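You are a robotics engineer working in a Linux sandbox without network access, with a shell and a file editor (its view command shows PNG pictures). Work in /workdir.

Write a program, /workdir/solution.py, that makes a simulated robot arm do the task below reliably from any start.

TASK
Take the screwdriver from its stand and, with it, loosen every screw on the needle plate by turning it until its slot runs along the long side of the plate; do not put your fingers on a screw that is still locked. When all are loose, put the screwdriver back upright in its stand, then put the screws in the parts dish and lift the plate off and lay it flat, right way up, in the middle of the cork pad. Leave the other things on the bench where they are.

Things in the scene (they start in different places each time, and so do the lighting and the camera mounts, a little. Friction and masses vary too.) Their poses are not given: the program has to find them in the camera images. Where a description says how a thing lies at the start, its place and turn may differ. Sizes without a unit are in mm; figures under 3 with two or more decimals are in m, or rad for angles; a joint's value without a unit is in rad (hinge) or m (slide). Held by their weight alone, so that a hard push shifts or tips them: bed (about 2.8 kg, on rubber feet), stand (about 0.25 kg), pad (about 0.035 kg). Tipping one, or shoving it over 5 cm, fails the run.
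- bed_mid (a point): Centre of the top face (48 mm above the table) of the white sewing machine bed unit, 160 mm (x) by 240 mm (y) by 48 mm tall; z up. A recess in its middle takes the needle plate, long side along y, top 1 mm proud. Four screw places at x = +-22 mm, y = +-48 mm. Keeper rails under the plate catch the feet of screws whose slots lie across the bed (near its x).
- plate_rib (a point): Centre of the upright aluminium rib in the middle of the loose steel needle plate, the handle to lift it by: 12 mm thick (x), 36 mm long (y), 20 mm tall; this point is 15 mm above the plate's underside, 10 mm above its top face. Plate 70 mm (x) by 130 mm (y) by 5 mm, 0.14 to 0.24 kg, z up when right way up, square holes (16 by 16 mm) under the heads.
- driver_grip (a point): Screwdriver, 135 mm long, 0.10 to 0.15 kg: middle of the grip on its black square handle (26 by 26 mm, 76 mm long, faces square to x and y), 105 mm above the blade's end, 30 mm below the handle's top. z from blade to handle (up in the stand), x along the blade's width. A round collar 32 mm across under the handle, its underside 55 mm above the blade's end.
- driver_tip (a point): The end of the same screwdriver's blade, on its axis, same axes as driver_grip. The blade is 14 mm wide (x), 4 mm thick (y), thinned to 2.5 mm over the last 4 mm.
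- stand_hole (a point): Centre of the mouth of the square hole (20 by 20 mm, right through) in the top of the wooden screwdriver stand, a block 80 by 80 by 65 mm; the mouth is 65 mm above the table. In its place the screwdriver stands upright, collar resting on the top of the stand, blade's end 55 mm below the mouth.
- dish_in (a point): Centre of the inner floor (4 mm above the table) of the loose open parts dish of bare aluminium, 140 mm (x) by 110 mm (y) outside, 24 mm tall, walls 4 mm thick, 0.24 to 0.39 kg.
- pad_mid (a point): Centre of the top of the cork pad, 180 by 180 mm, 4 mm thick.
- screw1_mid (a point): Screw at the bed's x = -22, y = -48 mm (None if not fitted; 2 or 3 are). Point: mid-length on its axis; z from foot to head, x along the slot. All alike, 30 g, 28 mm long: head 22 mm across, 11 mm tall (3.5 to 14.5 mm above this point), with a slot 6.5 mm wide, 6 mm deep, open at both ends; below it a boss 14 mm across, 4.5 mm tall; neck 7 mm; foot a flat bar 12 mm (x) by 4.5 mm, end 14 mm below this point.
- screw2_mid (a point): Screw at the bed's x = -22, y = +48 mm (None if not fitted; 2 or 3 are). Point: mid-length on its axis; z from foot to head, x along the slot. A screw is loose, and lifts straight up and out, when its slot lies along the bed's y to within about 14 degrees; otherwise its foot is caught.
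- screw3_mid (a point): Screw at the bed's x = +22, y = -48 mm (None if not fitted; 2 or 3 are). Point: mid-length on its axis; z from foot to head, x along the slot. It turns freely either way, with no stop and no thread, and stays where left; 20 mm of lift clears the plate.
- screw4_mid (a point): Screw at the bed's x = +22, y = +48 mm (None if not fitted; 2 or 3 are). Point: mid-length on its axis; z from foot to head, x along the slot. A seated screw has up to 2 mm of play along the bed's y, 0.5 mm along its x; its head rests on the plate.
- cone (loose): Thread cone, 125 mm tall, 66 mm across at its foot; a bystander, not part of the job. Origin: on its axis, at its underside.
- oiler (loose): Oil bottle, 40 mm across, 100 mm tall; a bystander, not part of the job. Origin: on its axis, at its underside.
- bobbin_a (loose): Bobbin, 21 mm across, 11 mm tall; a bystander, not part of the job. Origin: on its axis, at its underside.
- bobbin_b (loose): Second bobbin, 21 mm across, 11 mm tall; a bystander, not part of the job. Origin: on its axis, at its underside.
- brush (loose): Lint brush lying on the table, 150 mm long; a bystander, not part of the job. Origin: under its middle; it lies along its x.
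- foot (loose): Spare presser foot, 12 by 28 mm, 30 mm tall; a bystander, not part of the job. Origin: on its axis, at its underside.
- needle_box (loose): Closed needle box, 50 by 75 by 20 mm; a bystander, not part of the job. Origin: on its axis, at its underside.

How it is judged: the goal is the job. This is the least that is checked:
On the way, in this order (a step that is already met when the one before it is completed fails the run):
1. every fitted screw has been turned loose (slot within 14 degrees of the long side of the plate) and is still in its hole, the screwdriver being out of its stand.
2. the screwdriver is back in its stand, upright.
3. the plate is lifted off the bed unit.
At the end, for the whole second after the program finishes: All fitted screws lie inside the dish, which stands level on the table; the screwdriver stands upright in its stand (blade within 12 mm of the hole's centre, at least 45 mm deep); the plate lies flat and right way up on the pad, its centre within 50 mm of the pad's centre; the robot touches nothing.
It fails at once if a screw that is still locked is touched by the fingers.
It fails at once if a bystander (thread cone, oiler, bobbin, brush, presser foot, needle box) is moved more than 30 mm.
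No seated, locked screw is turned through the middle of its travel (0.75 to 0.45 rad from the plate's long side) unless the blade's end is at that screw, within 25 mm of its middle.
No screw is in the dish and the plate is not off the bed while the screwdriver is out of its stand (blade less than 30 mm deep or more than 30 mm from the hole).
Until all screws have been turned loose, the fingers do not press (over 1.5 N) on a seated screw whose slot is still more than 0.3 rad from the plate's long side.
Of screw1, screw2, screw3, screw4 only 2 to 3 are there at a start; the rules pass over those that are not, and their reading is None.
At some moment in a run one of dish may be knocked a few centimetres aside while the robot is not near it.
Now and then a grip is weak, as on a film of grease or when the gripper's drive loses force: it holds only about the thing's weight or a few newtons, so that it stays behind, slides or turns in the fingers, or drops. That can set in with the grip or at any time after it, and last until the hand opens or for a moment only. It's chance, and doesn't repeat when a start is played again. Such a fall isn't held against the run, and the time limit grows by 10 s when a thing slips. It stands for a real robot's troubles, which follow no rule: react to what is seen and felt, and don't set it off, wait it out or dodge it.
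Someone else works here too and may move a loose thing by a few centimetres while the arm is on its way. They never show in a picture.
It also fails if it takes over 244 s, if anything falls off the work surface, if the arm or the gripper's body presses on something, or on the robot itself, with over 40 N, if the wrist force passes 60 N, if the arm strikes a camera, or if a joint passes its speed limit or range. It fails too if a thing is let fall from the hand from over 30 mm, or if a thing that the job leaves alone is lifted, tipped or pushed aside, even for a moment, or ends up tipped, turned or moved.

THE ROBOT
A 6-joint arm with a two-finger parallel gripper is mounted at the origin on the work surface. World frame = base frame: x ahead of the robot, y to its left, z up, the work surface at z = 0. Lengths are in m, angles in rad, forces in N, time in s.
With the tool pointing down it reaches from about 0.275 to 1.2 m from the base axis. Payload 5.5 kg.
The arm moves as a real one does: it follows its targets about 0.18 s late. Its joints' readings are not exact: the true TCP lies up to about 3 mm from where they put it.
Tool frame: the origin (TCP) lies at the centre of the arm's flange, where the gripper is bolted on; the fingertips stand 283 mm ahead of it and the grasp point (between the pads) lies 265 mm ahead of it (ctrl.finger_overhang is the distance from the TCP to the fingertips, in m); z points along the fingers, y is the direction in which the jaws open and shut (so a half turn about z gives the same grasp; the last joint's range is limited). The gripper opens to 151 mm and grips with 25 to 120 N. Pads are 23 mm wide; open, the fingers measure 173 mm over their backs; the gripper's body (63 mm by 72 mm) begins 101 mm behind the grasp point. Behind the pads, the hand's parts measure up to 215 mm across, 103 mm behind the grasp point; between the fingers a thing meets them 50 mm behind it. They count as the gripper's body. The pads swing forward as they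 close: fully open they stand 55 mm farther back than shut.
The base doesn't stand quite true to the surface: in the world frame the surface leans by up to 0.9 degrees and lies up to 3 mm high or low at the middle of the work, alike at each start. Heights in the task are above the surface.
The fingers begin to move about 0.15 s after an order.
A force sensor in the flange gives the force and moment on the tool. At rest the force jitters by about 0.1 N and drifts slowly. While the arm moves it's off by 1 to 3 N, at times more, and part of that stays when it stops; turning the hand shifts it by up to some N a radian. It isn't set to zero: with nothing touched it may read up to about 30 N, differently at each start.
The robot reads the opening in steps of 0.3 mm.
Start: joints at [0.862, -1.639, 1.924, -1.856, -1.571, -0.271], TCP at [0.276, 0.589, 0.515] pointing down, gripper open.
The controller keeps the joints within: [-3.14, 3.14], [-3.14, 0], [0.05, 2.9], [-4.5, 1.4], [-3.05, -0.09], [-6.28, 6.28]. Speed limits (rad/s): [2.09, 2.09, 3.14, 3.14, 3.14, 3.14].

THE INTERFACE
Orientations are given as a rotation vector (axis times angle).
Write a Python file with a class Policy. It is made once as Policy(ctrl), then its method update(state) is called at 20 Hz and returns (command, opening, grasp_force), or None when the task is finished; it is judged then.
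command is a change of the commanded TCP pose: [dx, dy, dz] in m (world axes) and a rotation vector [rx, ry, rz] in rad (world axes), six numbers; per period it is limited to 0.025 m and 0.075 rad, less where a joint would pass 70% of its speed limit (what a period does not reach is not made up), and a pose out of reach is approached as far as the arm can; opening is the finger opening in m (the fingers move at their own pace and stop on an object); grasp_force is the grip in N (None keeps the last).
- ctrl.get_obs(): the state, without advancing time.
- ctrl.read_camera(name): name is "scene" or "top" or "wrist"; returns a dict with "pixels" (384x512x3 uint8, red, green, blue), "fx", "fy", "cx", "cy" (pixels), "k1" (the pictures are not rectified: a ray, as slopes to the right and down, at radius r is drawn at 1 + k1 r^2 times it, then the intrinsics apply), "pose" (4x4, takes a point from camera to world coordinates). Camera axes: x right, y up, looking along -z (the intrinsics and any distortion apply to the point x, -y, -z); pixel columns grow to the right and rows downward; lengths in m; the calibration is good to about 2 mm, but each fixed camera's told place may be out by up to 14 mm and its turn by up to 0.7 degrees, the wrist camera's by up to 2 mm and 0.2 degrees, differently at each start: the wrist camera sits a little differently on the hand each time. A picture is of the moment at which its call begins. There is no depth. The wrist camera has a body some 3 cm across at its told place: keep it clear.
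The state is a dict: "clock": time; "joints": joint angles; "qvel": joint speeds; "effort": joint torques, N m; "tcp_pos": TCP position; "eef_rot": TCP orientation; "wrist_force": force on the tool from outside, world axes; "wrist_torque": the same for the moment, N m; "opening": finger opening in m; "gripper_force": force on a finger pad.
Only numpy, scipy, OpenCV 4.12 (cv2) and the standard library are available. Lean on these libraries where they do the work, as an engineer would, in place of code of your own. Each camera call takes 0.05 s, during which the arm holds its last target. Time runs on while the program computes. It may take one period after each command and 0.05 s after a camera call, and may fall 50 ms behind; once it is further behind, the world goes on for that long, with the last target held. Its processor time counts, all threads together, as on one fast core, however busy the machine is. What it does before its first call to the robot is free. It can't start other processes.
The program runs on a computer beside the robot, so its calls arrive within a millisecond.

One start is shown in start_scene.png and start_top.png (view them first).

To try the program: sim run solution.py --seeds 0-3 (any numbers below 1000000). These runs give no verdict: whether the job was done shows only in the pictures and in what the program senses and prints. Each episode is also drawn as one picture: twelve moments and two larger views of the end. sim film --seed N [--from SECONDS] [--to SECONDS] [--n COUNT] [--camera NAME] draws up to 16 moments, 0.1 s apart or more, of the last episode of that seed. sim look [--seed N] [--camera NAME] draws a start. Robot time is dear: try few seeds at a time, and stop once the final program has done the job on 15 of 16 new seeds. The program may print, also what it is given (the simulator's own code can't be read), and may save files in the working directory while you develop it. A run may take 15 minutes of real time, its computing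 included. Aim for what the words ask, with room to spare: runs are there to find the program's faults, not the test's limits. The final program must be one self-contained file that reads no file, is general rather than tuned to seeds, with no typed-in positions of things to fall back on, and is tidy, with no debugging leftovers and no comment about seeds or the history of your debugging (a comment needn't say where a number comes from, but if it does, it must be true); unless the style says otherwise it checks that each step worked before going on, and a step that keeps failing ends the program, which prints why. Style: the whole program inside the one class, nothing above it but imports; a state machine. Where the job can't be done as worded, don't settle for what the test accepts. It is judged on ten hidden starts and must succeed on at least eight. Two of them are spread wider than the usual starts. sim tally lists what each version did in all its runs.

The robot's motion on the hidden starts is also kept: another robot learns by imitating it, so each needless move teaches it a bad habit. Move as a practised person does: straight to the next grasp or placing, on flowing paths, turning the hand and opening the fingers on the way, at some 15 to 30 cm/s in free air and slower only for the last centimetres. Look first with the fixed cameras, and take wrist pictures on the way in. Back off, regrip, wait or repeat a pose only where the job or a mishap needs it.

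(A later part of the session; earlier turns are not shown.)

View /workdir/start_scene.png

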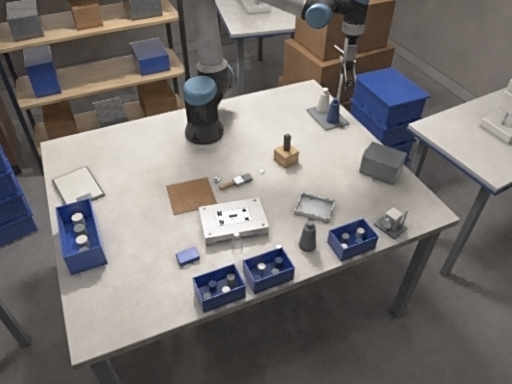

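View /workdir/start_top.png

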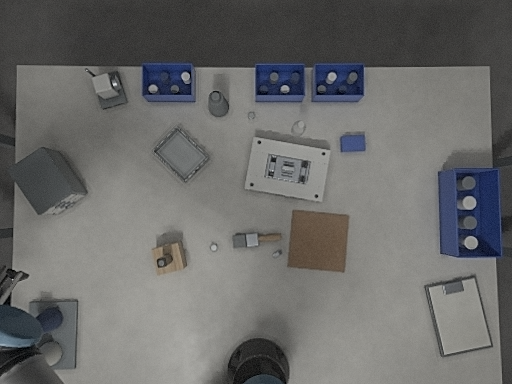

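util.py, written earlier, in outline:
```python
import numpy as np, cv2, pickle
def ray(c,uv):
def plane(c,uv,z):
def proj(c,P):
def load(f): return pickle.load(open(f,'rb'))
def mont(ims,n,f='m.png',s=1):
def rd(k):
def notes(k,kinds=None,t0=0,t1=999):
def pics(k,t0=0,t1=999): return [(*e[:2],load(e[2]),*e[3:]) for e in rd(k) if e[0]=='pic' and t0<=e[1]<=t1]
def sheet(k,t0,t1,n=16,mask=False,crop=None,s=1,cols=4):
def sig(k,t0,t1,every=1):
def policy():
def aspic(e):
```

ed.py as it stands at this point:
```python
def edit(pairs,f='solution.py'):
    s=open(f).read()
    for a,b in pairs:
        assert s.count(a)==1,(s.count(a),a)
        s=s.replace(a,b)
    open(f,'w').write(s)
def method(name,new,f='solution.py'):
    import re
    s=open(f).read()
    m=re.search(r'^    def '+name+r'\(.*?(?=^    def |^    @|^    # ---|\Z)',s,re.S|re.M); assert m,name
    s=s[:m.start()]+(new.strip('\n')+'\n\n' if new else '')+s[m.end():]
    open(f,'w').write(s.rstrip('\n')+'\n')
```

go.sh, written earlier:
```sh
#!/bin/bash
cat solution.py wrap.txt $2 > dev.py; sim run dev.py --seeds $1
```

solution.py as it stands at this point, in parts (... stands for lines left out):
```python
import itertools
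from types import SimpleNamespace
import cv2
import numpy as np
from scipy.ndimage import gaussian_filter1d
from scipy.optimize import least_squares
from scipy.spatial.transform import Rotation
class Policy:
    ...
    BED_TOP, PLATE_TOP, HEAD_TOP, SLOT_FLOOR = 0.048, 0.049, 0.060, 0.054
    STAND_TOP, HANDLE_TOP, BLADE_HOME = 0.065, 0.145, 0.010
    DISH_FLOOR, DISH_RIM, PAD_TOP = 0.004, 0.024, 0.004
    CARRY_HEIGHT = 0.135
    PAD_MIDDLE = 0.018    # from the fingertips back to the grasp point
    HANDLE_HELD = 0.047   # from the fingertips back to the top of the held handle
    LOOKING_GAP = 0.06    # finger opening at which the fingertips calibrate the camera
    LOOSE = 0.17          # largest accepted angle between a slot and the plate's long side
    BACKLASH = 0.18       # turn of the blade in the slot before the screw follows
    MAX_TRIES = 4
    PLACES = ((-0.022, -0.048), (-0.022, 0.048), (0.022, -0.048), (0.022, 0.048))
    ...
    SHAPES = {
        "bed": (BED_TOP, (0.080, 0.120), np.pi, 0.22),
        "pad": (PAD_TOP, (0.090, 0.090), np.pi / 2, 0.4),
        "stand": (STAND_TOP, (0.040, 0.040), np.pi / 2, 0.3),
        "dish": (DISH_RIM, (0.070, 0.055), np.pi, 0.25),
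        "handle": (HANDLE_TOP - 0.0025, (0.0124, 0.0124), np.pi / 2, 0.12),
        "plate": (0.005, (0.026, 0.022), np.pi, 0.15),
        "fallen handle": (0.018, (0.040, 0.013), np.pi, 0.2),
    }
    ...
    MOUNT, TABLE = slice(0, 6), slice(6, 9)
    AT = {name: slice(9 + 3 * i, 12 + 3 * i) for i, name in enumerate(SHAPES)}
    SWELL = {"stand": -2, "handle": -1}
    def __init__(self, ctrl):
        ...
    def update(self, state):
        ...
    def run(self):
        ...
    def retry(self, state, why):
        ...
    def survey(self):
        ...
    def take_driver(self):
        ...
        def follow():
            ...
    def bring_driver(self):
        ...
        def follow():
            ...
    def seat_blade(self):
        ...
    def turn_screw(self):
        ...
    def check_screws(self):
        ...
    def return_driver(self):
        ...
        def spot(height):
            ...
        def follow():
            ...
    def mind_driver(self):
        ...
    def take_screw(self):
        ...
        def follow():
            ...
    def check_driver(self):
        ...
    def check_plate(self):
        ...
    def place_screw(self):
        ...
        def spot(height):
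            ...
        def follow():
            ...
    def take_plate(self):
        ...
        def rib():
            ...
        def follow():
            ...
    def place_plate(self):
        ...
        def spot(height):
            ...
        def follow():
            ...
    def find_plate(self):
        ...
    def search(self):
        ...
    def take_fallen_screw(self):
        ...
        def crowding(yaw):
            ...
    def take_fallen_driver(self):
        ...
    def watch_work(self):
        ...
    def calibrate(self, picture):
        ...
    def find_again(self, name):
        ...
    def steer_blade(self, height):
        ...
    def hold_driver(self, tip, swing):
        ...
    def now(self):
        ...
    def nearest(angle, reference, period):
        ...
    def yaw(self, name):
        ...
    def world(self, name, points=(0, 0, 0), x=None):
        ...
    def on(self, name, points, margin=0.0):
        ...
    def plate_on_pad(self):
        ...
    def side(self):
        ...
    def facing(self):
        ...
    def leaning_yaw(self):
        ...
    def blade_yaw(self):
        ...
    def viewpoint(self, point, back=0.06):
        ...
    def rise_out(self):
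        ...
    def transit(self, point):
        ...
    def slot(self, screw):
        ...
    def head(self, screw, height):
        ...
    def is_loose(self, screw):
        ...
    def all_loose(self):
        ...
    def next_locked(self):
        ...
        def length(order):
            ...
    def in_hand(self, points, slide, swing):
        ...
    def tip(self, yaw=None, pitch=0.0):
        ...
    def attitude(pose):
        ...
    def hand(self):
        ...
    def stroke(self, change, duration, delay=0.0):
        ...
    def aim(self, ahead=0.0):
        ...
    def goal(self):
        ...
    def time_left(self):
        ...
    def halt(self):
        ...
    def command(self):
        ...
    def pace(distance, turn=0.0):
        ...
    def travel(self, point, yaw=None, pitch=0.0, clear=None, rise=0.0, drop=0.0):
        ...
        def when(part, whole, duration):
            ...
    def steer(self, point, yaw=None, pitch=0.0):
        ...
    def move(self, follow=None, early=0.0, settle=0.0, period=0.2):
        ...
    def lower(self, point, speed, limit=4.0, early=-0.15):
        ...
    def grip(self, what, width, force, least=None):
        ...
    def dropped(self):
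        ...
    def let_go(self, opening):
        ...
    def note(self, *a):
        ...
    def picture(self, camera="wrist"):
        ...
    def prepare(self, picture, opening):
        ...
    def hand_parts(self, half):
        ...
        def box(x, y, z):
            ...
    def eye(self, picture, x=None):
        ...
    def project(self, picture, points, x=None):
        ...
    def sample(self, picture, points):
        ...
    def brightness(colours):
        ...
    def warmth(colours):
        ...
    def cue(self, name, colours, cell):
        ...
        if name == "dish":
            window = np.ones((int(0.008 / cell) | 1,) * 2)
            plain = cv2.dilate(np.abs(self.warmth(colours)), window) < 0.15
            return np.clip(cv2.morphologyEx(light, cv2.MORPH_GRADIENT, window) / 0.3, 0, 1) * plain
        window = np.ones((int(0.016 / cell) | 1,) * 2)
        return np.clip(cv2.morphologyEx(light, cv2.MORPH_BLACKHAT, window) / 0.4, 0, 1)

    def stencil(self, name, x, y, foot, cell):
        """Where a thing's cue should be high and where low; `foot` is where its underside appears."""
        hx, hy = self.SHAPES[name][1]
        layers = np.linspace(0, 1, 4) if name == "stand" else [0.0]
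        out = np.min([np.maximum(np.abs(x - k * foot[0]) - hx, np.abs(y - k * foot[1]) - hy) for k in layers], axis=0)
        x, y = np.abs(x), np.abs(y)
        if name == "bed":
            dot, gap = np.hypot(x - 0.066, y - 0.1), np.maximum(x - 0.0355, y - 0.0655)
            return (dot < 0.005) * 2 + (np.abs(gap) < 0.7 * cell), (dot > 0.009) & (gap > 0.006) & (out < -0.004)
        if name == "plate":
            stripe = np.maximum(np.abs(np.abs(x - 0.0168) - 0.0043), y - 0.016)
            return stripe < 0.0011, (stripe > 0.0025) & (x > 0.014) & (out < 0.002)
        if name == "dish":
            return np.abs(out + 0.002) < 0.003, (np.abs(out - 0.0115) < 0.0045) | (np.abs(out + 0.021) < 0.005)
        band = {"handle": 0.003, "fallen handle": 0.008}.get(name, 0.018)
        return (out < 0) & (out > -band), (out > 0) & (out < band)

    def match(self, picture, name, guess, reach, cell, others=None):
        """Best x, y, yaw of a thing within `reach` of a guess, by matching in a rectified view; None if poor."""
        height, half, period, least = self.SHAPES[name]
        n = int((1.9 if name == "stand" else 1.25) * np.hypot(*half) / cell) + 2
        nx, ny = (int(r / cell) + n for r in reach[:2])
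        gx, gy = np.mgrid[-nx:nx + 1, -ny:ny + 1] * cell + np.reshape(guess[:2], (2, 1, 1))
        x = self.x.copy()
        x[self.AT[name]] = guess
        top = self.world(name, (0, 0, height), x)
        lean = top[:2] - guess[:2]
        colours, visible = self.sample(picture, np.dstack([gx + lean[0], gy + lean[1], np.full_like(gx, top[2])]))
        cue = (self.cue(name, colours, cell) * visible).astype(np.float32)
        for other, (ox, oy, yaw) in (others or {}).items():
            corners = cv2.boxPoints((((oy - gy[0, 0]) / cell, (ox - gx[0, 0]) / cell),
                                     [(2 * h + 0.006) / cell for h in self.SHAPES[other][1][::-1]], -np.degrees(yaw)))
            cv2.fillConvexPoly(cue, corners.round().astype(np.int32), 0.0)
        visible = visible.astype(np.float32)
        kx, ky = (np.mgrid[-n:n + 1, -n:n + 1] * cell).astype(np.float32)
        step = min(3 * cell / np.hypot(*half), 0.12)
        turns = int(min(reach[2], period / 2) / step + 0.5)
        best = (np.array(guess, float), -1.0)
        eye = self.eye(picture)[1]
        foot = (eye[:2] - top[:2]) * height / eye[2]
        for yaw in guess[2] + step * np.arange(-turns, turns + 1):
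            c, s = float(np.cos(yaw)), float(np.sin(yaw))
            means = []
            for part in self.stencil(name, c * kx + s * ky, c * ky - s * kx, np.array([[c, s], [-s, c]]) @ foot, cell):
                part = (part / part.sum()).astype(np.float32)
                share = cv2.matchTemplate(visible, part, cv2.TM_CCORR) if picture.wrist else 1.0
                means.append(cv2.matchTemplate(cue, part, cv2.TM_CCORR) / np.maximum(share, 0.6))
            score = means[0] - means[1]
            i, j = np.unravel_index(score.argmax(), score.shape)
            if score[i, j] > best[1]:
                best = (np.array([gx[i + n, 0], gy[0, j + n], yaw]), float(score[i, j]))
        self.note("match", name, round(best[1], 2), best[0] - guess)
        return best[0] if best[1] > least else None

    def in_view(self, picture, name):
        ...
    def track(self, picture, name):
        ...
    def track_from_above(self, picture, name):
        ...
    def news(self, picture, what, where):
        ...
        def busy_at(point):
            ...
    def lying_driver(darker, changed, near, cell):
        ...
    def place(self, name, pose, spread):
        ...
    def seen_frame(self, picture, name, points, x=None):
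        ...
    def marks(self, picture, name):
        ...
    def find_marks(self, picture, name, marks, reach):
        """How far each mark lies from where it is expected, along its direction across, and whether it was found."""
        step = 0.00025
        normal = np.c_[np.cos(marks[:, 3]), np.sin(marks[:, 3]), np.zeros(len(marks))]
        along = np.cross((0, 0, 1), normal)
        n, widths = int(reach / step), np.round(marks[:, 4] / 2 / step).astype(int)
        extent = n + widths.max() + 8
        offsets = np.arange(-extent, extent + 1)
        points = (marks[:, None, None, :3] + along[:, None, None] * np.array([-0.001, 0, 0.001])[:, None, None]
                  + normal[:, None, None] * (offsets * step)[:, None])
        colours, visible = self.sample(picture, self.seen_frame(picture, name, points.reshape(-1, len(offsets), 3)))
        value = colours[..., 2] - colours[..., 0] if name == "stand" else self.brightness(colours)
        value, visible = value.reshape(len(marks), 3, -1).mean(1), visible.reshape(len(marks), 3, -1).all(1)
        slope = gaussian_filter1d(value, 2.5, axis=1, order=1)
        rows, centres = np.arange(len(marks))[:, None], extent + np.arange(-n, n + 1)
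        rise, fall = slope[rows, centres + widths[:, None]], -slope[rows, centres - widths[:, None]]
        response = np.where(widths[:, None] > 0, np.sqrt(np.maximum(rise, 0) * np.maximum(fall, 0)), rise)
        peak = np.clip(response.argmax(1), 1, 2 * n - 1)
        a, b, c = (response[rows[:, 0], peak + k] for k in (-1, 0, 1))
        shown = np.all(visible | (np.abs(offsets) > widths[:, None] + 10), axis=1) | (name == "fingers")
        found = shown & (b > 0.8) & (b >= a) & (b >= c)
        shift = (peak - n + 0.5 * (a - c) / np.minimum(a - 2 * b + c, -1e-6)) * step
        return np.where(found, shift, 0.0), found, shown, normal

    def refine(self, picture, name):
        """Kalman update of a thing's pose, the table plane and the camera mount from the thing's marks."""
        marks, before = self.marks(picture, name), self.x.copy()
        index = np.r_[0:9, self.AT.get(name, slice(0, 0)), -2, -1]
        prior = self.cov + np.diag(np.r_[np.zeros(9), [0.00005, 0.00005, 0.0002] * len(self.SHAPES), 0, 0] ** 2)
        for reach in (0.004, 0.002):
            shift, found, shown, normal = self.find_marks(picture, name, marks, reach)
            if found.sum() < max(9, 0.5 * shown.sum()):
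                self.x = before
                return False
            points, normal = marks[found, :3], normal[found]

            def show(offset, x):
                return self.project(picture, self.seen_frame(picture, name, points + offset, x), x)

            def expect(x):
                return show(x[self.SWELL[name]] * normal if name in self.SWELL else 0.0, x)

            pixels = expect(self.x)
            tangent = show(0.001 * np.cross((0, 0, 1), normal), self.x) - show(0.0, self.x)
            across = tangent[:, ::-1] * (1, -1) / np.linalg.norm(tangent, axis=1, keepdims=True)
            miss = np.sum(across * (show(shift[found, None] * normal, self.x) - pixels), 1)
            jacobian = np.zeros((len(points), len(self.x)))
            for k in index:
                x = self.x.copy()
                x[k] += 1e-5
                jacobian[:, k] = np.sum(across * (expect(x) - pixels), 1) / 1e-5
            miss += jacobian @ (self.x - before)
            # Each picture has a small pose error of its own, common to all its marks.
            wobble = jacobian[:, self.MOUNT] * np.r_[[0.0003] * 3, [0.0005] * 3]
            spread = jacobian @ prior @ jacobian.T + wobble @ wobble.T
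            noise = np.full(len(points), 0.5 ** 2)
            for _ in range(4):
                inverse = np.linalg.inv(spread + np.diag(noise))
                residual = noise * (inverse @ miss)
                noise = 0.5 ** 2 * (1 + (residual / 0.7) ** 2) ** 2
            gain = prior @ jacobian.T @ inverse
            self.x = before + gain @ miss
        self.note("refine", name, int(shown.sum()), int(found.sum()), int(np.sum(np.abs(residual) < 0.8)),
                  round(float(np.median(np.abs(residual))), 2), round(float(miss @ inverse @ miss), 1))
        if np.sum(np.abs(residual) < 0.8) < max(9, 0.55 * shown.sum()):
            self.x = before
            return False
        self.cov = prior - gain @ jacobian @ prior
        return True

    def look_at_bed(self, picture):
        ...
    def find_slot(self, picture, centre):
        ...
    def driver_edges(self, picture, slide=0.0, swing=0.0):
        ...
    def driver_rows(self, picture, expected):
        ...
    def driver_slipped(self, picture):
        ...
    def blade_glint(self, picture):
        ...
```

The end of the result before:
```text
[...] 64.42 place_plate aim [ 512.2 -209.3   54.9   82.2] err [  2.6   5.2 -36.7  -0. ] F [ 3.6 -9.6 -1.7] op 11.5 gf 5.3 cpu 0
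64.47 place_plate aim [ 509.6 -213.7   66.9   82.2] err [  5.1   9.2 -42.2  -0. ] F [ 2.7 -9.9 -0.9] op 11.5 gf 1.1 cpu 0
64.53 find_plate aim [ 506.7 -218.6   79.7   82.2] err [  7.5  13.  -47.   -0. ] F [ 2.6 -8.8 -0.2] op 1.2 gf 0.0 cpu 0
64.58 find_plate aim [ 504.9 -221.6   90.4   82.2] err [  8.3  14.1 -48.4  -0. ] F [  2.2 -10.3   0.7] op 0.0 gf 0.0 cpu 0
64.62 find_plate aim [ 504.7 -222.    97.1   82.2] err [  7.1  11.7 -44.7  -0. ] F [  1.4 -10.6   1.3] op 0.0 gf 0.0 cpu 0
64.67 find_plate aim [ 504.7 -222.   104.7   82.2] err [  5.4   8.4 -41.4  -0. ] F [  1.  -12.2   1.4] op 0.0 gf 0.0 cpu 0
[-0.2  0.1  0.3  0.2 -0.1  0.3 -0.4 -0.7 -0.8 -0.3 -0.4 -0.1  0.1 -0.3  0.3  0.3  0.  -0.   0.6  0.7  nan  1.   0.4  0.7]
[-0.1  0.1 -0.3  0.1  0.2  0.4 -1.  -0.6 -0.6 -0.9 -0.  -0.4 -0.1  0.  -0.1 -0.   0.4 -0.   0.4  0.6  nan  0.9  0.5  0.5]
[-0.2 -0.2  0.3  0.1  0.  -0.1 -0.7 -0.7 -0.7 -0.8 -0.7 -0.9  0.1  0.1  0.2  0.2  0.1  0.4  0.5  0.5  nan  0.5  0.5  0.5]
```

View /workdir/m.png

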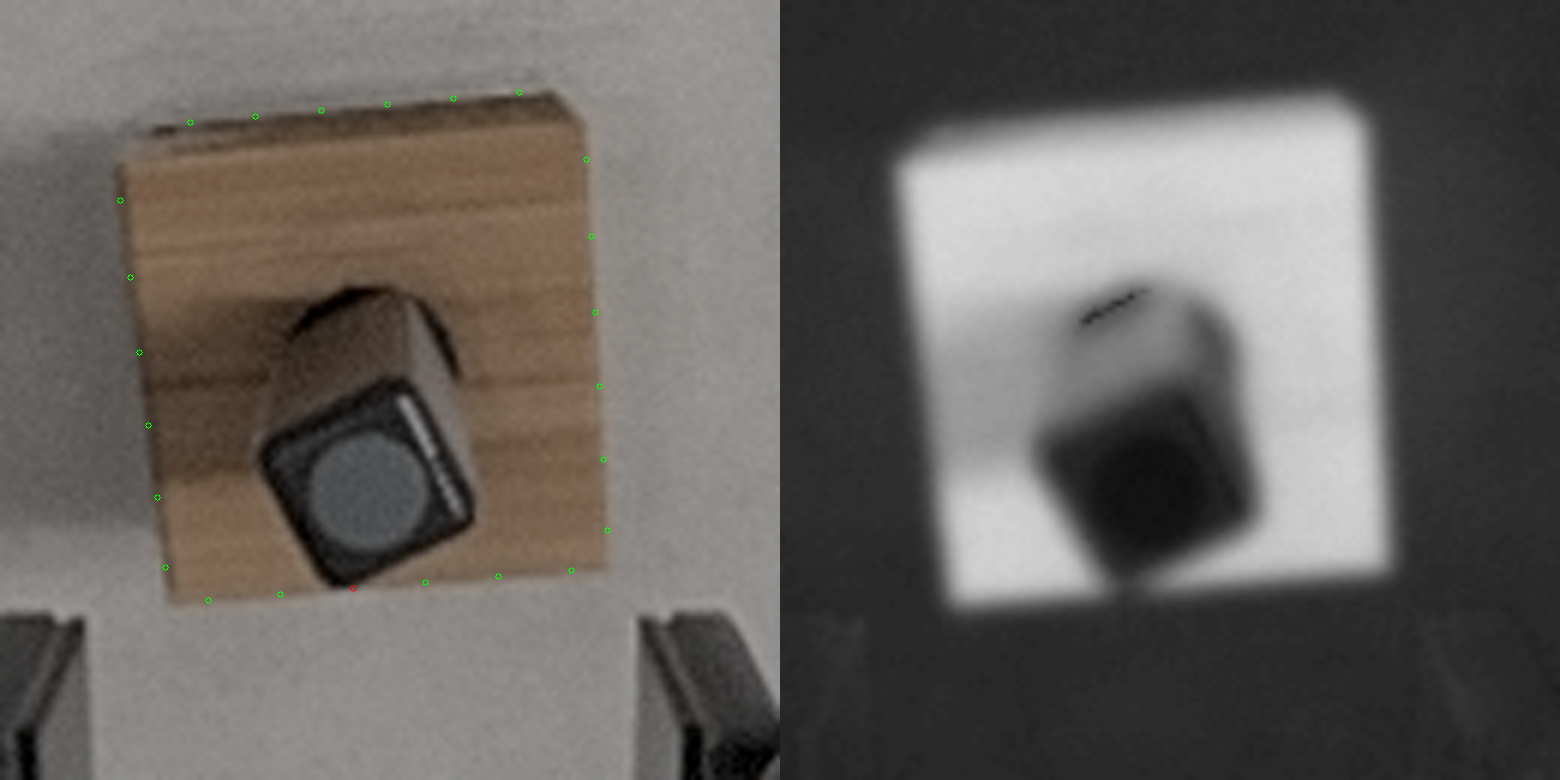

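```bash
cd /workdir; cat > t8.py <<'E'
from util import *
np.set_printoptions(precision=1,suppress=True,linewidth=220)
p=policy();P=pics(9,1,3);p.x=P[0][3].copy();p.table_mid=p.x[9:11].copy();p.note=print
fm=p.find_marks
def f(q,n,m,r):
    o=fm(q,n,m,r)
    if n=='stand':print(r,p.x[15:18]*1e3,np.where(o[1],o[0]*1e3,np.nan))
    return o
p.find_marks=f
for e in P:
    q=aspic(e);p.obs={'opening':e[5]};p.calibrate(q);print(e[1],p.track(q,'stand'))
print(pics(9,8,9)[0][3][15:18]*1e3)
E
python3 t8.py
```

```text
1.125 False
1.325 False
refine fingers 14 14 14 0.08 0.7
1.525 False
refine fingers 14 14 13 0.06 1.2
1.725 False
refine fingers 14 14 14 0.15 2.1
1.925 False
refine fingers 14 14 14 0.17 2.1
match stand 0.85 [0. 0. 0.]
0.004 [427. 309.   0.] [ nan  nan  nan -1.  -1.6 -1.4  nan  nan  nan  nan  nan  nan  2.3  1.9  1.5  1.5  1.2  0.8  nan  nan  nan  nan  nan  nan]
0.002 [425.5 309.   19.6] [ nan  nan  nan  0.3  0.2  0.4  nan  nan  nan  nan  nan  nan  0.2  0.1 -0.6 -0.   0.2  nan  nan  nan  nan  nan  nan  nan]
2.125 False
match stand 0.8 [0. 0. 0.]
0.004 [424. 309.   0.] [ nan  nan  2.   1.7  1.6  1.4  nan  nan  nan  nan  nan  nan -0.7 -0.3 -1.2 -1.7 -1.7 -1.5  nan  nan  nan  nan  nan  nan]
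2.325 False
match stand 0.82 [0. 0. 0.]
0.004 [424. 309.   0.] [ nan  2.1  1.7  1.6  1.5  1.1  nan  nan  nan  nan  nan -1.1 -0.4 -0.7 -1.  -1.  -1.8 -1.2  nan  nan  nan  nan  nan  nan]
0.002 [425.2 308.6  15.9] [ nan -0.  -0.2  0.2  0.1 -0.   nan  nan  nan  nan  nan  0.2  0.4 -0.1  0.   0.3  0.2  0.2  nan  nan  nan  nan  nan  nan]
refine stand 23 12 12 0.07 1.0
2.525 False
match stand 0.83 [0. 0. 0.]
0.004 [424. 309.   0.] [ nan  1.7  1.8  1.7  1.   1.3  nan  3.5  nan  nan  nan  1.8  0.1 -0.8 -0.8 -1.1 -1.5 -1.4  nan  nan  nan  nan  nan  nan]
0.002 [425.2 311.9  20.5] [ 0.2 -0.2  0.1  0.2 -0.   0.2  nan  nan  nan  nan  1.9 -0.2  0.2  0.3  0.3  0.4  0.2  0.2  nan  nan  nan  nan  nan  nan]
refine stand 24 14 13 0.11 2.2
2.725 False
match stand 0.83 [0. 0. 0.]
0.004 [424. 309.   0.] [ 2.3  1.9  1.7  1.5  1.2  1.1  nan  nan  nan  nan  3.   2.2 -0.3 -0.4 -0.8 -1.  -1.3 -1.1  nan  nan  nan  nan  nan  nan]
0.002 [425.1 312.3  17.6] [-0.2  0.1  0.2 -0.1  0.1  0.1  nan  nan  nan  nan  nan -0.3  0.2 -0.1  0.3  0.4  0.1 -0.2  nan  nan  nan  nan  nan  nan]
refine stand 24 13 13 0.11 1.8
2.925 False
[425.1 316.2  15.4]
```

```bash
cd /workdir; python3 - <<'E'
from ed import *
edit([('''    def stencil(self, name, x, y, foot, cell):
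        """Where a thing's cue should be high and where low; `foot` is where its underside appears."""
        hx, hy = self.SHAPES[name][1]
        layers = np.linspace(0, 1, 4) if name == "stand" else [0.0]
        out = np.min([np.maximum(np.abs(x - k * foot[0]) - hx, np.abs(y - k * foot[1]) - hy) for k in layers], axis=0)
''','''    def stencil(self, name, x, y, eye, cell):
        """Where, in a thing's own frame, its cue should be high and where low; the stand also shows its sides."""
        height, (hx, hy) = self.SHAPES[name][:2]
        layers = np.linspace(0, height / eye[2], 4) if name == "stand" else [0.0]
        out = np.min([np.maximum(np.abs(x - k * eye[0]) - hx * (1 - k), np.abs(y - k * eye[1]) - hy * (1 - k))
                      for k in layers], axis=0)
'''),
('''        eye = self.eye(picture)[1]
        foot = (eye[:2] - top[:2]) * height / eye[2]
''','''        ex, ey, ez = self.eye(picture)[1] - (*top[:2], 0.0)
'''),
('np.array([[c, s], [-s, c]]) @ foot, cell)','(c * ex + s * ey, c * ey - s * ex, ez), cell)'),
('for reach in (0.004, 0.002):','for reach in (0.008 if name == "stand" else 0.004, 0.003, 0.002):'),
('if found.sum() < max(9, 0.5 * shown.sum()):','if found.sum() < 9:'),
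('found = shown & (b > 0.8)','found = shown & (b > (0.5 if name == "stand" else 0.8))'),
])
E
python3 t8.py | grep -v "^0.00"
cat > inj_drv.txt <<'E'
PLAN = {'driver': [WHEN]}
def AFTER(s, r):
    if s.held != getattr(s, '_h', None): s._h = s.held; s._t0 = s.now
    if s.held and PLAN.get(s.held) and s.now - s._t0 > PLAN[s.held][0]:
        PLAN[s.held].pop(0); s._until = s.now + 0.2; s._op = s.obs['opening'] + 0.004; print('INJECT', s.held, round(s.now, 1))
    if s.now < getattr(s, '_until', 0): return r[0], s._op, r[2]
    return r
E
sed 's/WHEN/1.15/' inj_drv.txt > inj.txt; ./go.sh 8-9 inj.txt
```

```text
1.125 False
1.325 False
refine fingers 14 14 14 0.08 0.7
1.525 False
refine fingers 14 14 13 0.07 1.2
1.725 False
refine fingers 14 14 14 0.15 2.1
1.925 False
refine fingers 14 14 14 0.17 2.1
match stand 0.91 [0. 0. 0.]
refine stand 18 17 17 0.07 0.8
2.125 True
refine stand 22 20 20 0.18 3.2
2.325 True
refine stand 24 23 23 0.08 2.1
2.525 True
refine stand 24 23 23 0.14 2.9
2.725 True
refine stand 24 23 23 0.09 1.9
2.925 True
[425.1 316.2  15.4]
seed 8: ran (29.94 s, 0.89 s of it while the program computed)
  peaks (forces smoothed over 0.04 s; joint_speed as a share of its limit): {'wrist_N': 57.3, 'joint_speed': 0.51}; upsets: ['dish knocked at 23.8 s']
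  printed:
    log 10
    INJECT driver 5.3
    5.8 mind 0.0038 -0.2534 0.0003
    5.8 s: the screwdriver fell
    9.1 level 0.76144403
    9.1 news {'middle': array([0.52579748, 0.12875234]), 'heading': np.float64(1.7453292519943295), 'support': np.float64(0.0)}
    21.5 return 0.0533
    21.5 s: the blade did not enter the stand
    23.1 return 0.0543
    23.1 s: the blade did not enter the stand
    24.7 return 0.0541
    24.7 s: the blade did not enter the stand
    26.3 return 0.0544
    26.3 s: the blade did not enter the stand
    28.6 return 0.0528
    Giving up in return_driver: the blade did not enter the stand
    end 28.6 mount/table [-0.4  0.8 -0.2 -0.5 -0.3  2.2 -0.4  5.7  5.3]
seed 9: ran (96.45 s, 1.1 s of it while the program computed)
  peaks (forces smoothed over 0.04 s; joint_speed as a share of its limit): {'wrist_N': 17.28, 'joint_speed': 0.51}; upsets: ['dish knocked at 40.0 s', 'dish was moved 22 mm at 72.1 s']
  printed:
    log 11
    INJECT driver 5.5
    6.1 mind -0.0008 -0.2662 0.0003
    6.1 s: the screwdriver fell
    9.2 level 0.6406276
    9.2 news {'middle': array([0.52020061, 0.16163241]), 'heading': np.float64(2.0943951023931953), 'support': np.float64(0.0)}
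    21.9 return 0.0028
    25.8 s: the fingers missed the handle
    32.2 blade 0.5171 True [0.1  0.04 0.04 0.02 0.03 0.   0.  ]
    33.7 seat True -0.0011
    40.5 seat True -0.0017
    46.5 seat True -0.0016
    53.5 seat True -0.0018
    53.5 s: a screw needs a second turn
    56.5 seat True -0.0017
    56.5 s: a screw needs a second turn
    61.7 seat True -0.0015
    61.7 s: a screw needs a second turn
    66.8 return -0.0002
    69.6 slot 1.5228 [-0.0006  0.0001]
    73.8 dish False 1.0 3.0
    76.0 slot 1.5159 [-0.0005  0.0001]
    79.9 dish False 0.9 2.7
    82.3 slot 1.5135 [-0.0006  0.0001]
    86.7 dish False 0.9 3.1
    93.9 pad True -0.0001 1.45
    end 95.2 mount/table [-1.3  0.1 -1.  -1.3  2.4 -2.3  0.4  1.7  6.3]
seed 8 drawn, picture: /workdir/pics/film_18_8.png
seed 9 drawn, picture: /workdir/pics/film_18_9.png
2 run
```

```bash
cd /workdir; python3 -c "
from util import *
peaks(10);sheet(10,9,22,15,False,cols=5,s=.8);import os;os.rename('m.png','m2.png');sheet(11,9,32,20,False,cols=5,s=.8);notes(11,['grip','state'],9,33);notes(11,['place'],38,41);sig(11,34,36.5,4)"; sim film --seed 8 --from 12 --to 22 --n 12
```

View /workdir/m2.png

View /workdir/m.png

```text
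10 15.64 take_fallen_driver [ 0.  11.9 19.4]
10 21.54 return_driver [-14.3  -4.4  66. ]
10 23.14 return_driver [-10.1  -2.3  48.7]
10 24.74 return_driver [-8.  -0.5 40.5]
10 26.34 return_driver [-5.7 -2.7 46. ]
10 28.54 return_driver [  2.6   1.4 -20.2]
9.24 state take_fallen_driver
15.75 grip 0.017934
16.3 state return_driver
22.2 state take_driver
25.55 grip 0.0
28.8 grip 0.024402
28.9 state bring_driver
32.25 state seat_blade
38.05 place [0.022 0.048] 0.482 0.13 0.91 0.59
38.25 place [0.022 0.048] 0.488 0.0 0.9 0.68
38.85 place [-0.022  0.048] 1.394 -0.38 0.47 0.26
39.05 place [-0.022  0.048] 1.387 -0.33 0.48 0.26
39.25 place [-0.022  0.048] 1.405 -0.28 0.5 0.28
40.55 place [-0.022  0.048] 1.406 0.09 0.49 0.3
40.85 place [-0.022  0.048] 1.4 -0.11 0.51 0.29
34.00 turn_screw aim [541.   46.6 142.5 107.8] err [-0.5 -0.9 -0.5  6.2] F [-7.4 -0.7 -9.7] op 24.4 gf 59.9 cpu 12
34.25 turn_screw aim [541.1  46.5 142.5  97.5] err [-0.6 -0.8 -0.5 11.1] F [ -6.4  -1.8 -10.2] op 24.4 gf 59.8 cpu 0
34.50 turn_screw aim [541.3  46.4 142.5  82.6] err [-0.4 -0.6 -0.4 14.6] F [ -6.4  -1.6 -10.7] op 24.4 gf 59.8 cpu 0
34.75 turn_screw aim [541.5  46.2 142.5  66.2] err [-0.2 -0.4 -0.4 15.8] F [-5.9 -3.6 -9.6] op 24.4 gf 59.8 cpu 0
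35.00 turn_screw aim [541.7  46.1 142.5  49.2] err [ 0.2 -0.3 -0.4 15.3] F [ -6.6  -4.6 -10.1] op 24.4 gf 59.8 cpu 0
35.20 turn_screw aim [541.9  46.  142.5  32.5] err [ 0.6 -0.3 -0.4 14.4] F [-8.1 -6.  -9.8] op 24.4 gf 59.8 cpu 19
35.45 turn_screw aim [542.1  45.8 142.5  18.2] err [ 0.8 -0.4 -0.4 15.7] F [ -8.5  -6.  -10.2] op 24.4 gf 59.8 cpu 0
35.70 turn_screw aim [542.2  45.7 142.5   6.2] err [ 1.2 -0.6 -0.5 12.3] F [ -8.5  -6.3 -10.1] op 24.4 gf 59.8 cpu 0
35.95 turn_screw aim [542.3  45.7 142.5  -1.1] err [ 1.4 -0.8 -0.4  7.6] F [-11.1  -6.9  -8.8] op 24.4 gf 59.8 cpu 0
36.20 turn_screw aim [542.3  45.7 142.5  -2. ] err [ 1.6 -1.  -0.4  1.7] F [-11.   -7.2  -8.1] op 24.4 gf 59.9 cpu 0
36.40 turn_screw aim [542.3  45.7 146.4  -2. ] err [ 1.6 -1.  -4.3  0.5] F [-11.4  -7.4  -7.6] op 24.4 gf 60.0 cpu 27
picture: /workdir/pics/part_1_8.png
```

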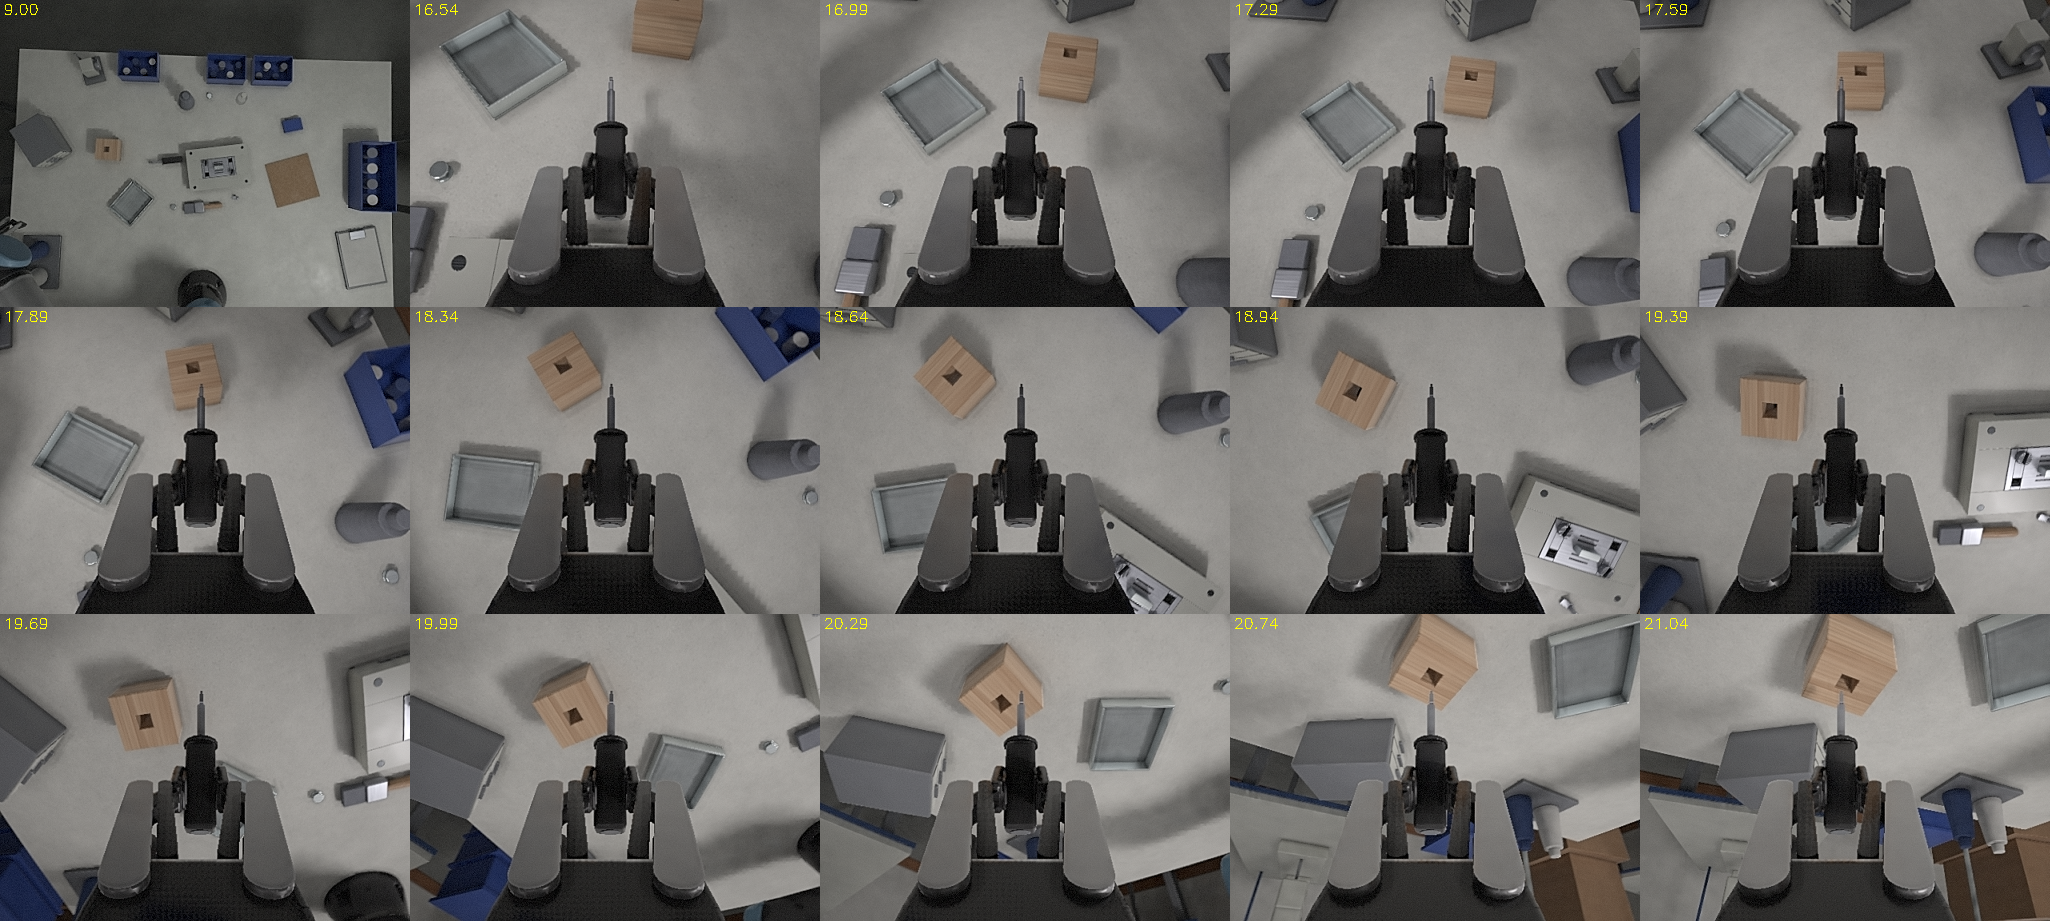

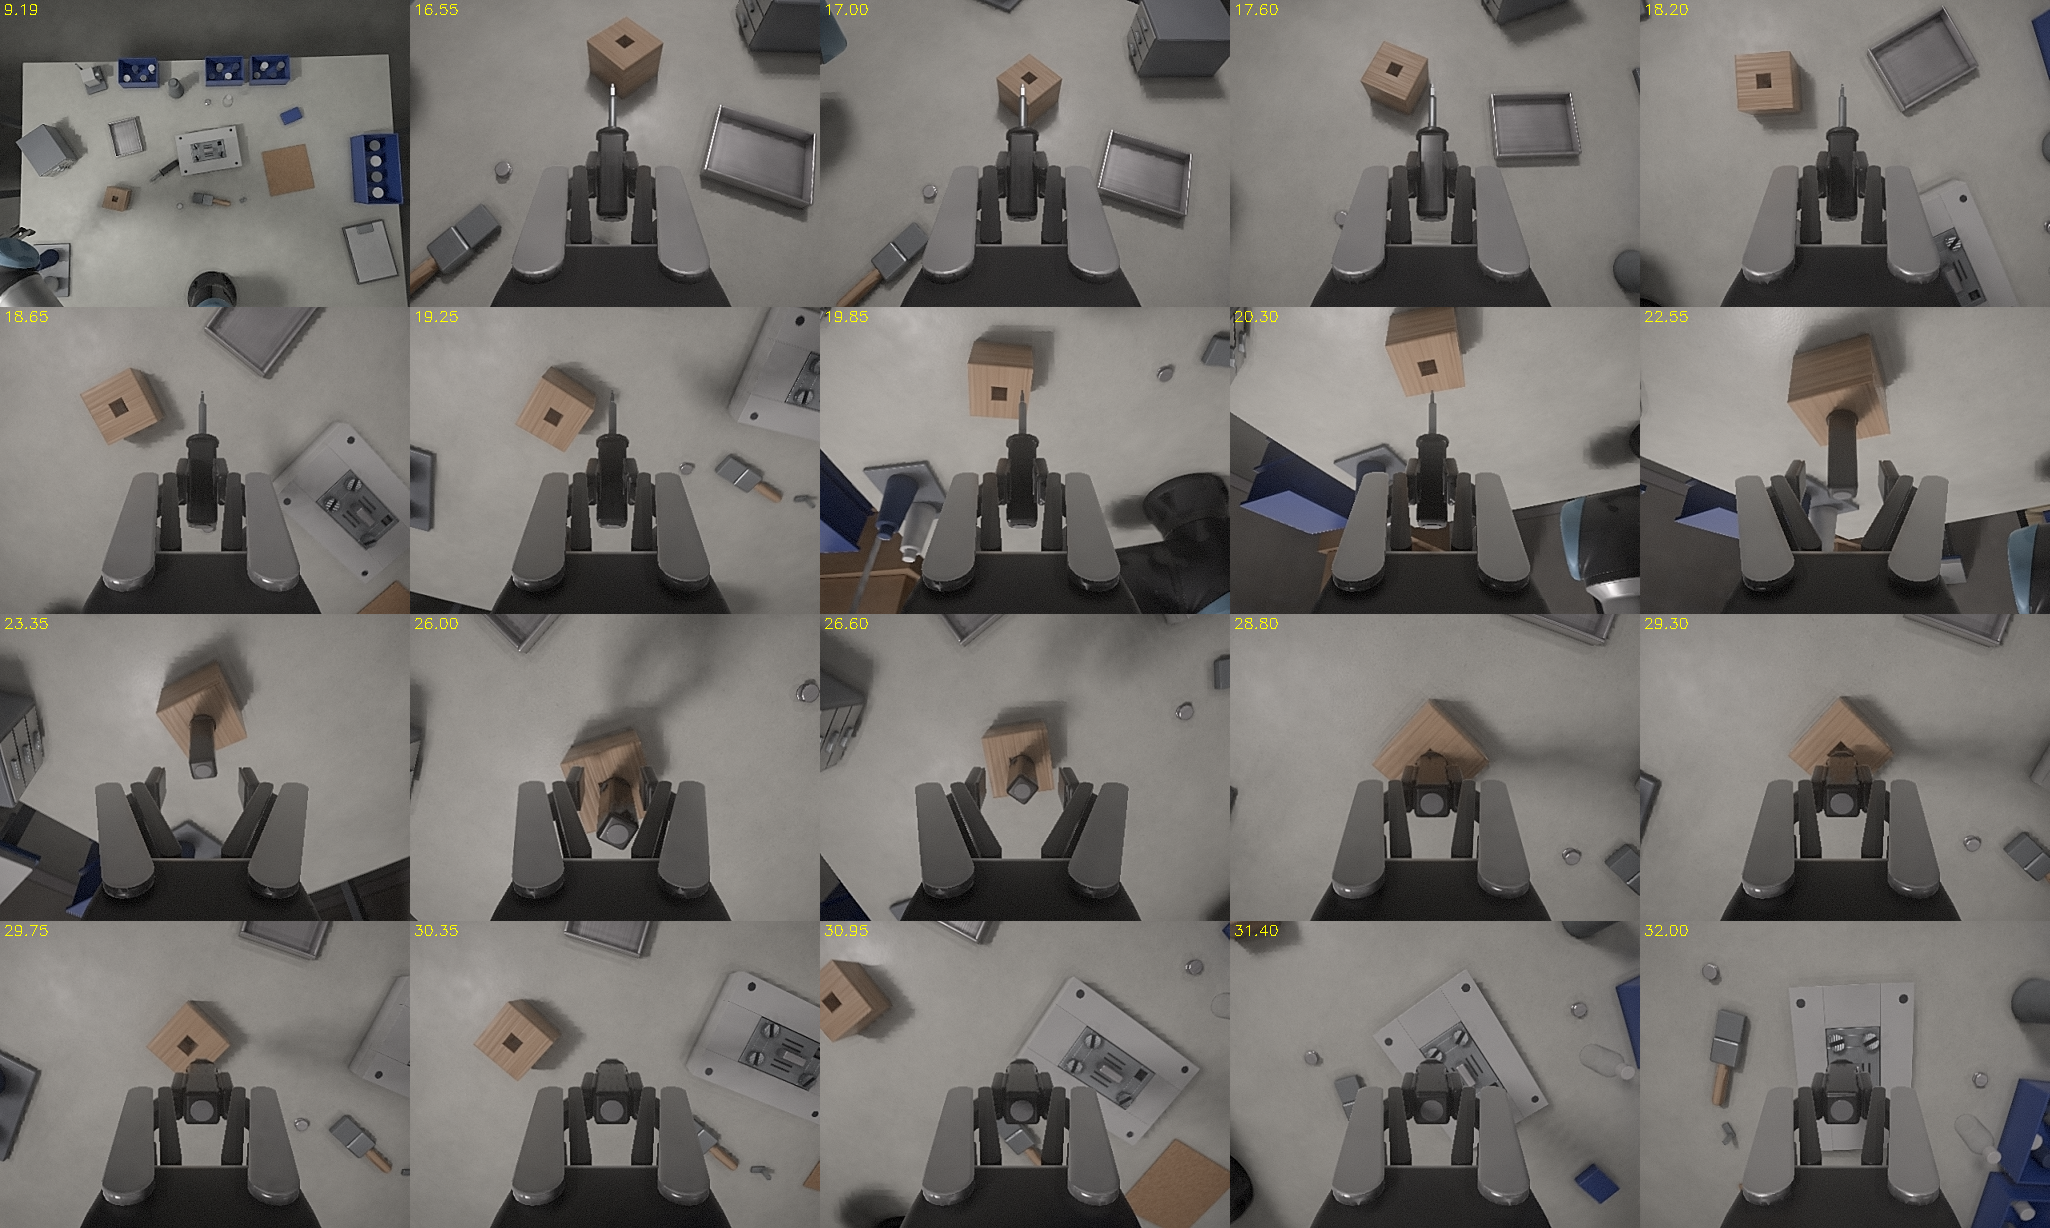

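```bash
cd /workdir; python3 -c "
from util import *
sig(11,22,26,4);notes(11,['match','refine'],22,25);sig(10,20.6,21.8,3)
for k in (7,8,9):
  O=[e for e in rd(k) if e[0]=='obs' and np.abs(e[2]['qvel']).max()<.004 and e[2]['gripper_force']==0];print(k,[(round(e[1]),((e[4]-e[3])[:3]*1e3).round(1).tolist()) for e in O[::6]])
"
```

```text
22.00 return_driver aim [397.4 359.1 106.4 -33. ] err [ 1.8 -1.4 -1.5  0.2] F [-11.8  -7.5  -4. ] op 17.6 gf 84.4 cpu 0
22.25 take_driver aim [397.4 359.  116.8 -33. ] err [  1.6  -1.5 -11.5   0.2] F [-11.9  -6.9 -10.1] op 44.7 gf 0.0 cpu 0
22.50 take_driver aim [397.3 359.  165.6 -32.9] err [  1.5  -1.5 -44.2   0.1] F [-12.   -6.5 -12.3] op 60.0 gf 0.0 cpu 0
22.75 take_driver aim [398.4 358.  195.9 -36.2] err [  1.3  -0.7 -21.    3. ] F [-11.2  -7.8  -9.2] op 60.0 gf 0.0 cpu 49
23.05 take_driver aim [401.5 356.  178.7 -41.5] err [-0.8  0.2 10.4  4.9] F [-11.6  -8.   -8.4] op 60.0 gf 0.0 cpu 0
23.30 take_driver aim [406.4 352.6 164.9 -42.4] err [-3.4  1.2 10.9  1.4] F [-11.8  -8.1  -9.6] op 60.0 gf 0.0 cpu 0
23.55 take_driver aim [410.  349.5 162.2 -34.5] err [-1.5 -0.2  0.3 -5.3] F [-11.9  -6.7  -8. ] op 60.0 gf 0.0 cpu 45
23.85 take_driver aim [409.5 349.8 161.1 -31.7] err [ 1.4 -1.7  0.2 -2.4] F [-12.5  -7.1  -9.3] op 60.0 gf 0.0 cpu 0
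24.05 take_driver aim [409.7 350.2 146.7 -31.7] err [ 1.6 -1.9 12.6 -0.1] F [-12.2  -7.   -8. ] op 60.0 gf 0.0 cpu 0
24.25 take_driver aim [409.7 350.2 131.2 -31.7] err [ 1.9 -1.6 16.2  0.3] F [-12.2  -7.   -9. ] op 60.0 gf 0.0 cpu 0
24.45 take_driver aim [409.7 350.2 115.7 -31.7] err [ 2.  -1.6 16.7  0.4] F [-11.4  -6.9  -8.9] op 60.0 gf 0.0 cpu 0
24.65 take_driver aim [409.7 350.2 101.3 -31.7] err [ 2.  -1.6 15.6  0.4] F [-12.6  -7.   -8.3] op 60.0 gf 0.0 cpu 0
24.85 take_driver aim [409.7 350.2 100.2 -31.7] err [ 1.8 -1.7  3.7  0.4] F [-11.9  -6.5  -9.7] op 60.0 gf 0.0 cpu 0
25.05 take_driver aim [409.7 350.2 100.2 -31.7] err [ 1.8 -1.6  0.2  0.4] F [-12.2  -7.2  -9.2] op 60.0 gf 0.0 cpu 0
25.25 take_driver aim [409.7 350.2 100.2 -31.7] err [ 1.9 -1.6 -0.3  0.4] F [-12.2  -7.3  -8.8] op 29.7 gf 0.0 cpu 0
25.45 take_driver aim [409.7 350.2 100.2 -31.7] err [ 2.  -1.6 -0.3  0.4] F [-12.3  -6.9  -8.7] op 0.3 gf 0.0 cpu 0
25.65 take_driver aim [409.7 350.2 100.2 -31.7] err [ 1.9 -1.6 -0.3  0.4] F [-12.2  -7.3  -9. ] op 0.0 gf 0.1 cpu 0
25.90 take_driver aim [409.7 350.2 110.5 -31.7] err [  1.9  -1.6 -10.6   0.4] F [-11.9  -7.2  -9.4] op 30.3 gf 0.0 cpu 0
22.2 refine stand 19 17 15 0.21 5.9
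22.2 match handle 0.24 [ 0.0077 -0.0049 -0.3593]
22.4 refine stand 21 19 15 0.2 5.0
22.4 match handle 0.25 [ 0.007  -0.0042 -0.3593]
22.4 refine handle 24 15 13 0.1 1.9
22.6 refine stand 24 22 19 0.17 5.5
22.6 match handle 0.25 [ 0.0077 -0.0049 -0.3593]
22.6 refine handle 24 17 16 0.14 3.1
22.8 refine stand 24 22 20 0.31 5.4
22.8 refine handle 24 14 13 0.19 5.6
22.8 match handle 0.3 [ 0.0028 -0.0014  0.    ]
22.8 refine handle 24 18 17 0.26 4.6
23.0 refine stand 24 20 19 0.25 6.4
23.0 refine handle 24 16 13 0.25 5.2
23.0 match handle 0.29 [ 0.0021 -0.0014  0.    ]
23.0 refine handle 24 18 14 0.33 4.7
23.2 refine stand 24 21 17 0.33 5.4
23.2 refine handle 24 18 13 0.25 5.4
23.2 match handle 0.27 [ 0.0042 -0.0035  0.    ]
23.2 refine handle 24 17 14 0.16 2.8
23.4 refine stand 24 21 19 0.3 6.5
23.4 refine handle 24 16 13 0.31 4.3
23.4 match handle 0.24 [-0.0014  0.     -0.1198]
23.4 refine handle 24 15 9 0.62 4.4
23.6 refine stand 23 18 16 0.18 3.4
23.6 refine handle 24 15 12 0.22 3.8
23.6 match handle 0.22 [-0.0014  0.     -0.1198]
23.6 refine handle 24 15 10 0.26 3.2
23.8 refine stand 22 19 19 0.24 3.8
23.8 refine handle 24 17 7 1.26 3.8
23.8 match handle 0.2 [-0.0007  0.     -0.1198]
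23.8 refine handle 24 14 11 0.27 3.0
20.69 return_driver aim [556.1 381.3 212.7 -66.5] err [  4.6 -18.9   9.1   8.2] F [ 3.1 11.7 13.3] op 21.5 gf 81.5 cpu 0
20.89 return_driver aim [556.5 384.5 175.  -68.7] err [  6.2 -12.3  27.6   3.1] F [ 3.7 11.9 15.4] op 21.5 gf 81.5 cpu 4
21.14 return_driver aim [556.6 384.5 168.3 -68.7] err [ 6.  -9.6  8.2  1. ] F [ 3.9 10.8 12. ] op 21.5 gf 81.5 cpu 0
21.29 return_driver aim [556.9 384.8 159.9 -68.7] err [ 5.8 -9.3  6.8  0.7] F [ 4.  11.  13.7] op 21.5 gf 81.5 cpu 1
21.44 return_driver aim [556.9 384.8 150.6 -68.7] err [ 6.1 -9.   8.4  0.6] F [ 3.9 11.4 13.6] op 21.5 gf 81.5 cpu 0
21.59 return_driver aim [556.9 384.7 159.  -68.7] err [ 7.7 -7.5 -3.7  0.5] F [-7.9  6.7 68.8] op 21.8 gf 86.5 cpu 0
21.74 return_driver aim [557.2 384.2 159.4 -68.7] err [ 7.3 -7.6 -3.6  0.5] F [-2.5  7.7 47.4] op 21.8 gf 84.5 cpu 0
7 [(0, [0.0, -0.0, -0.0]), (36, [-0.0, -0.0, -1.1]), (45, [-0.0, 0.0, 0.2]), (47, [-0.8, -0.4, 0.0]), (56, [-0.0, 0.0, 0.1])]
8 [(0, [-0.0, 0.0, 0.0]), (33, [-0.0, 0.0, 0.1]), (45, [-0.0, -0.0, -1.1]), (58, [-0.0, -0.0, -1.1]), (67, [-0.0, 0.0, 0.1])]
9 [(0, [0.0, -0.0, 0.0]), (8, [-0.1, 0.2, 0.1]), (43, [-0.1, 0.2, 0.1]), (48, [-0.1, 0.2, -4.6]), (61, [-1.6, -4.4, 0.0])]
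```

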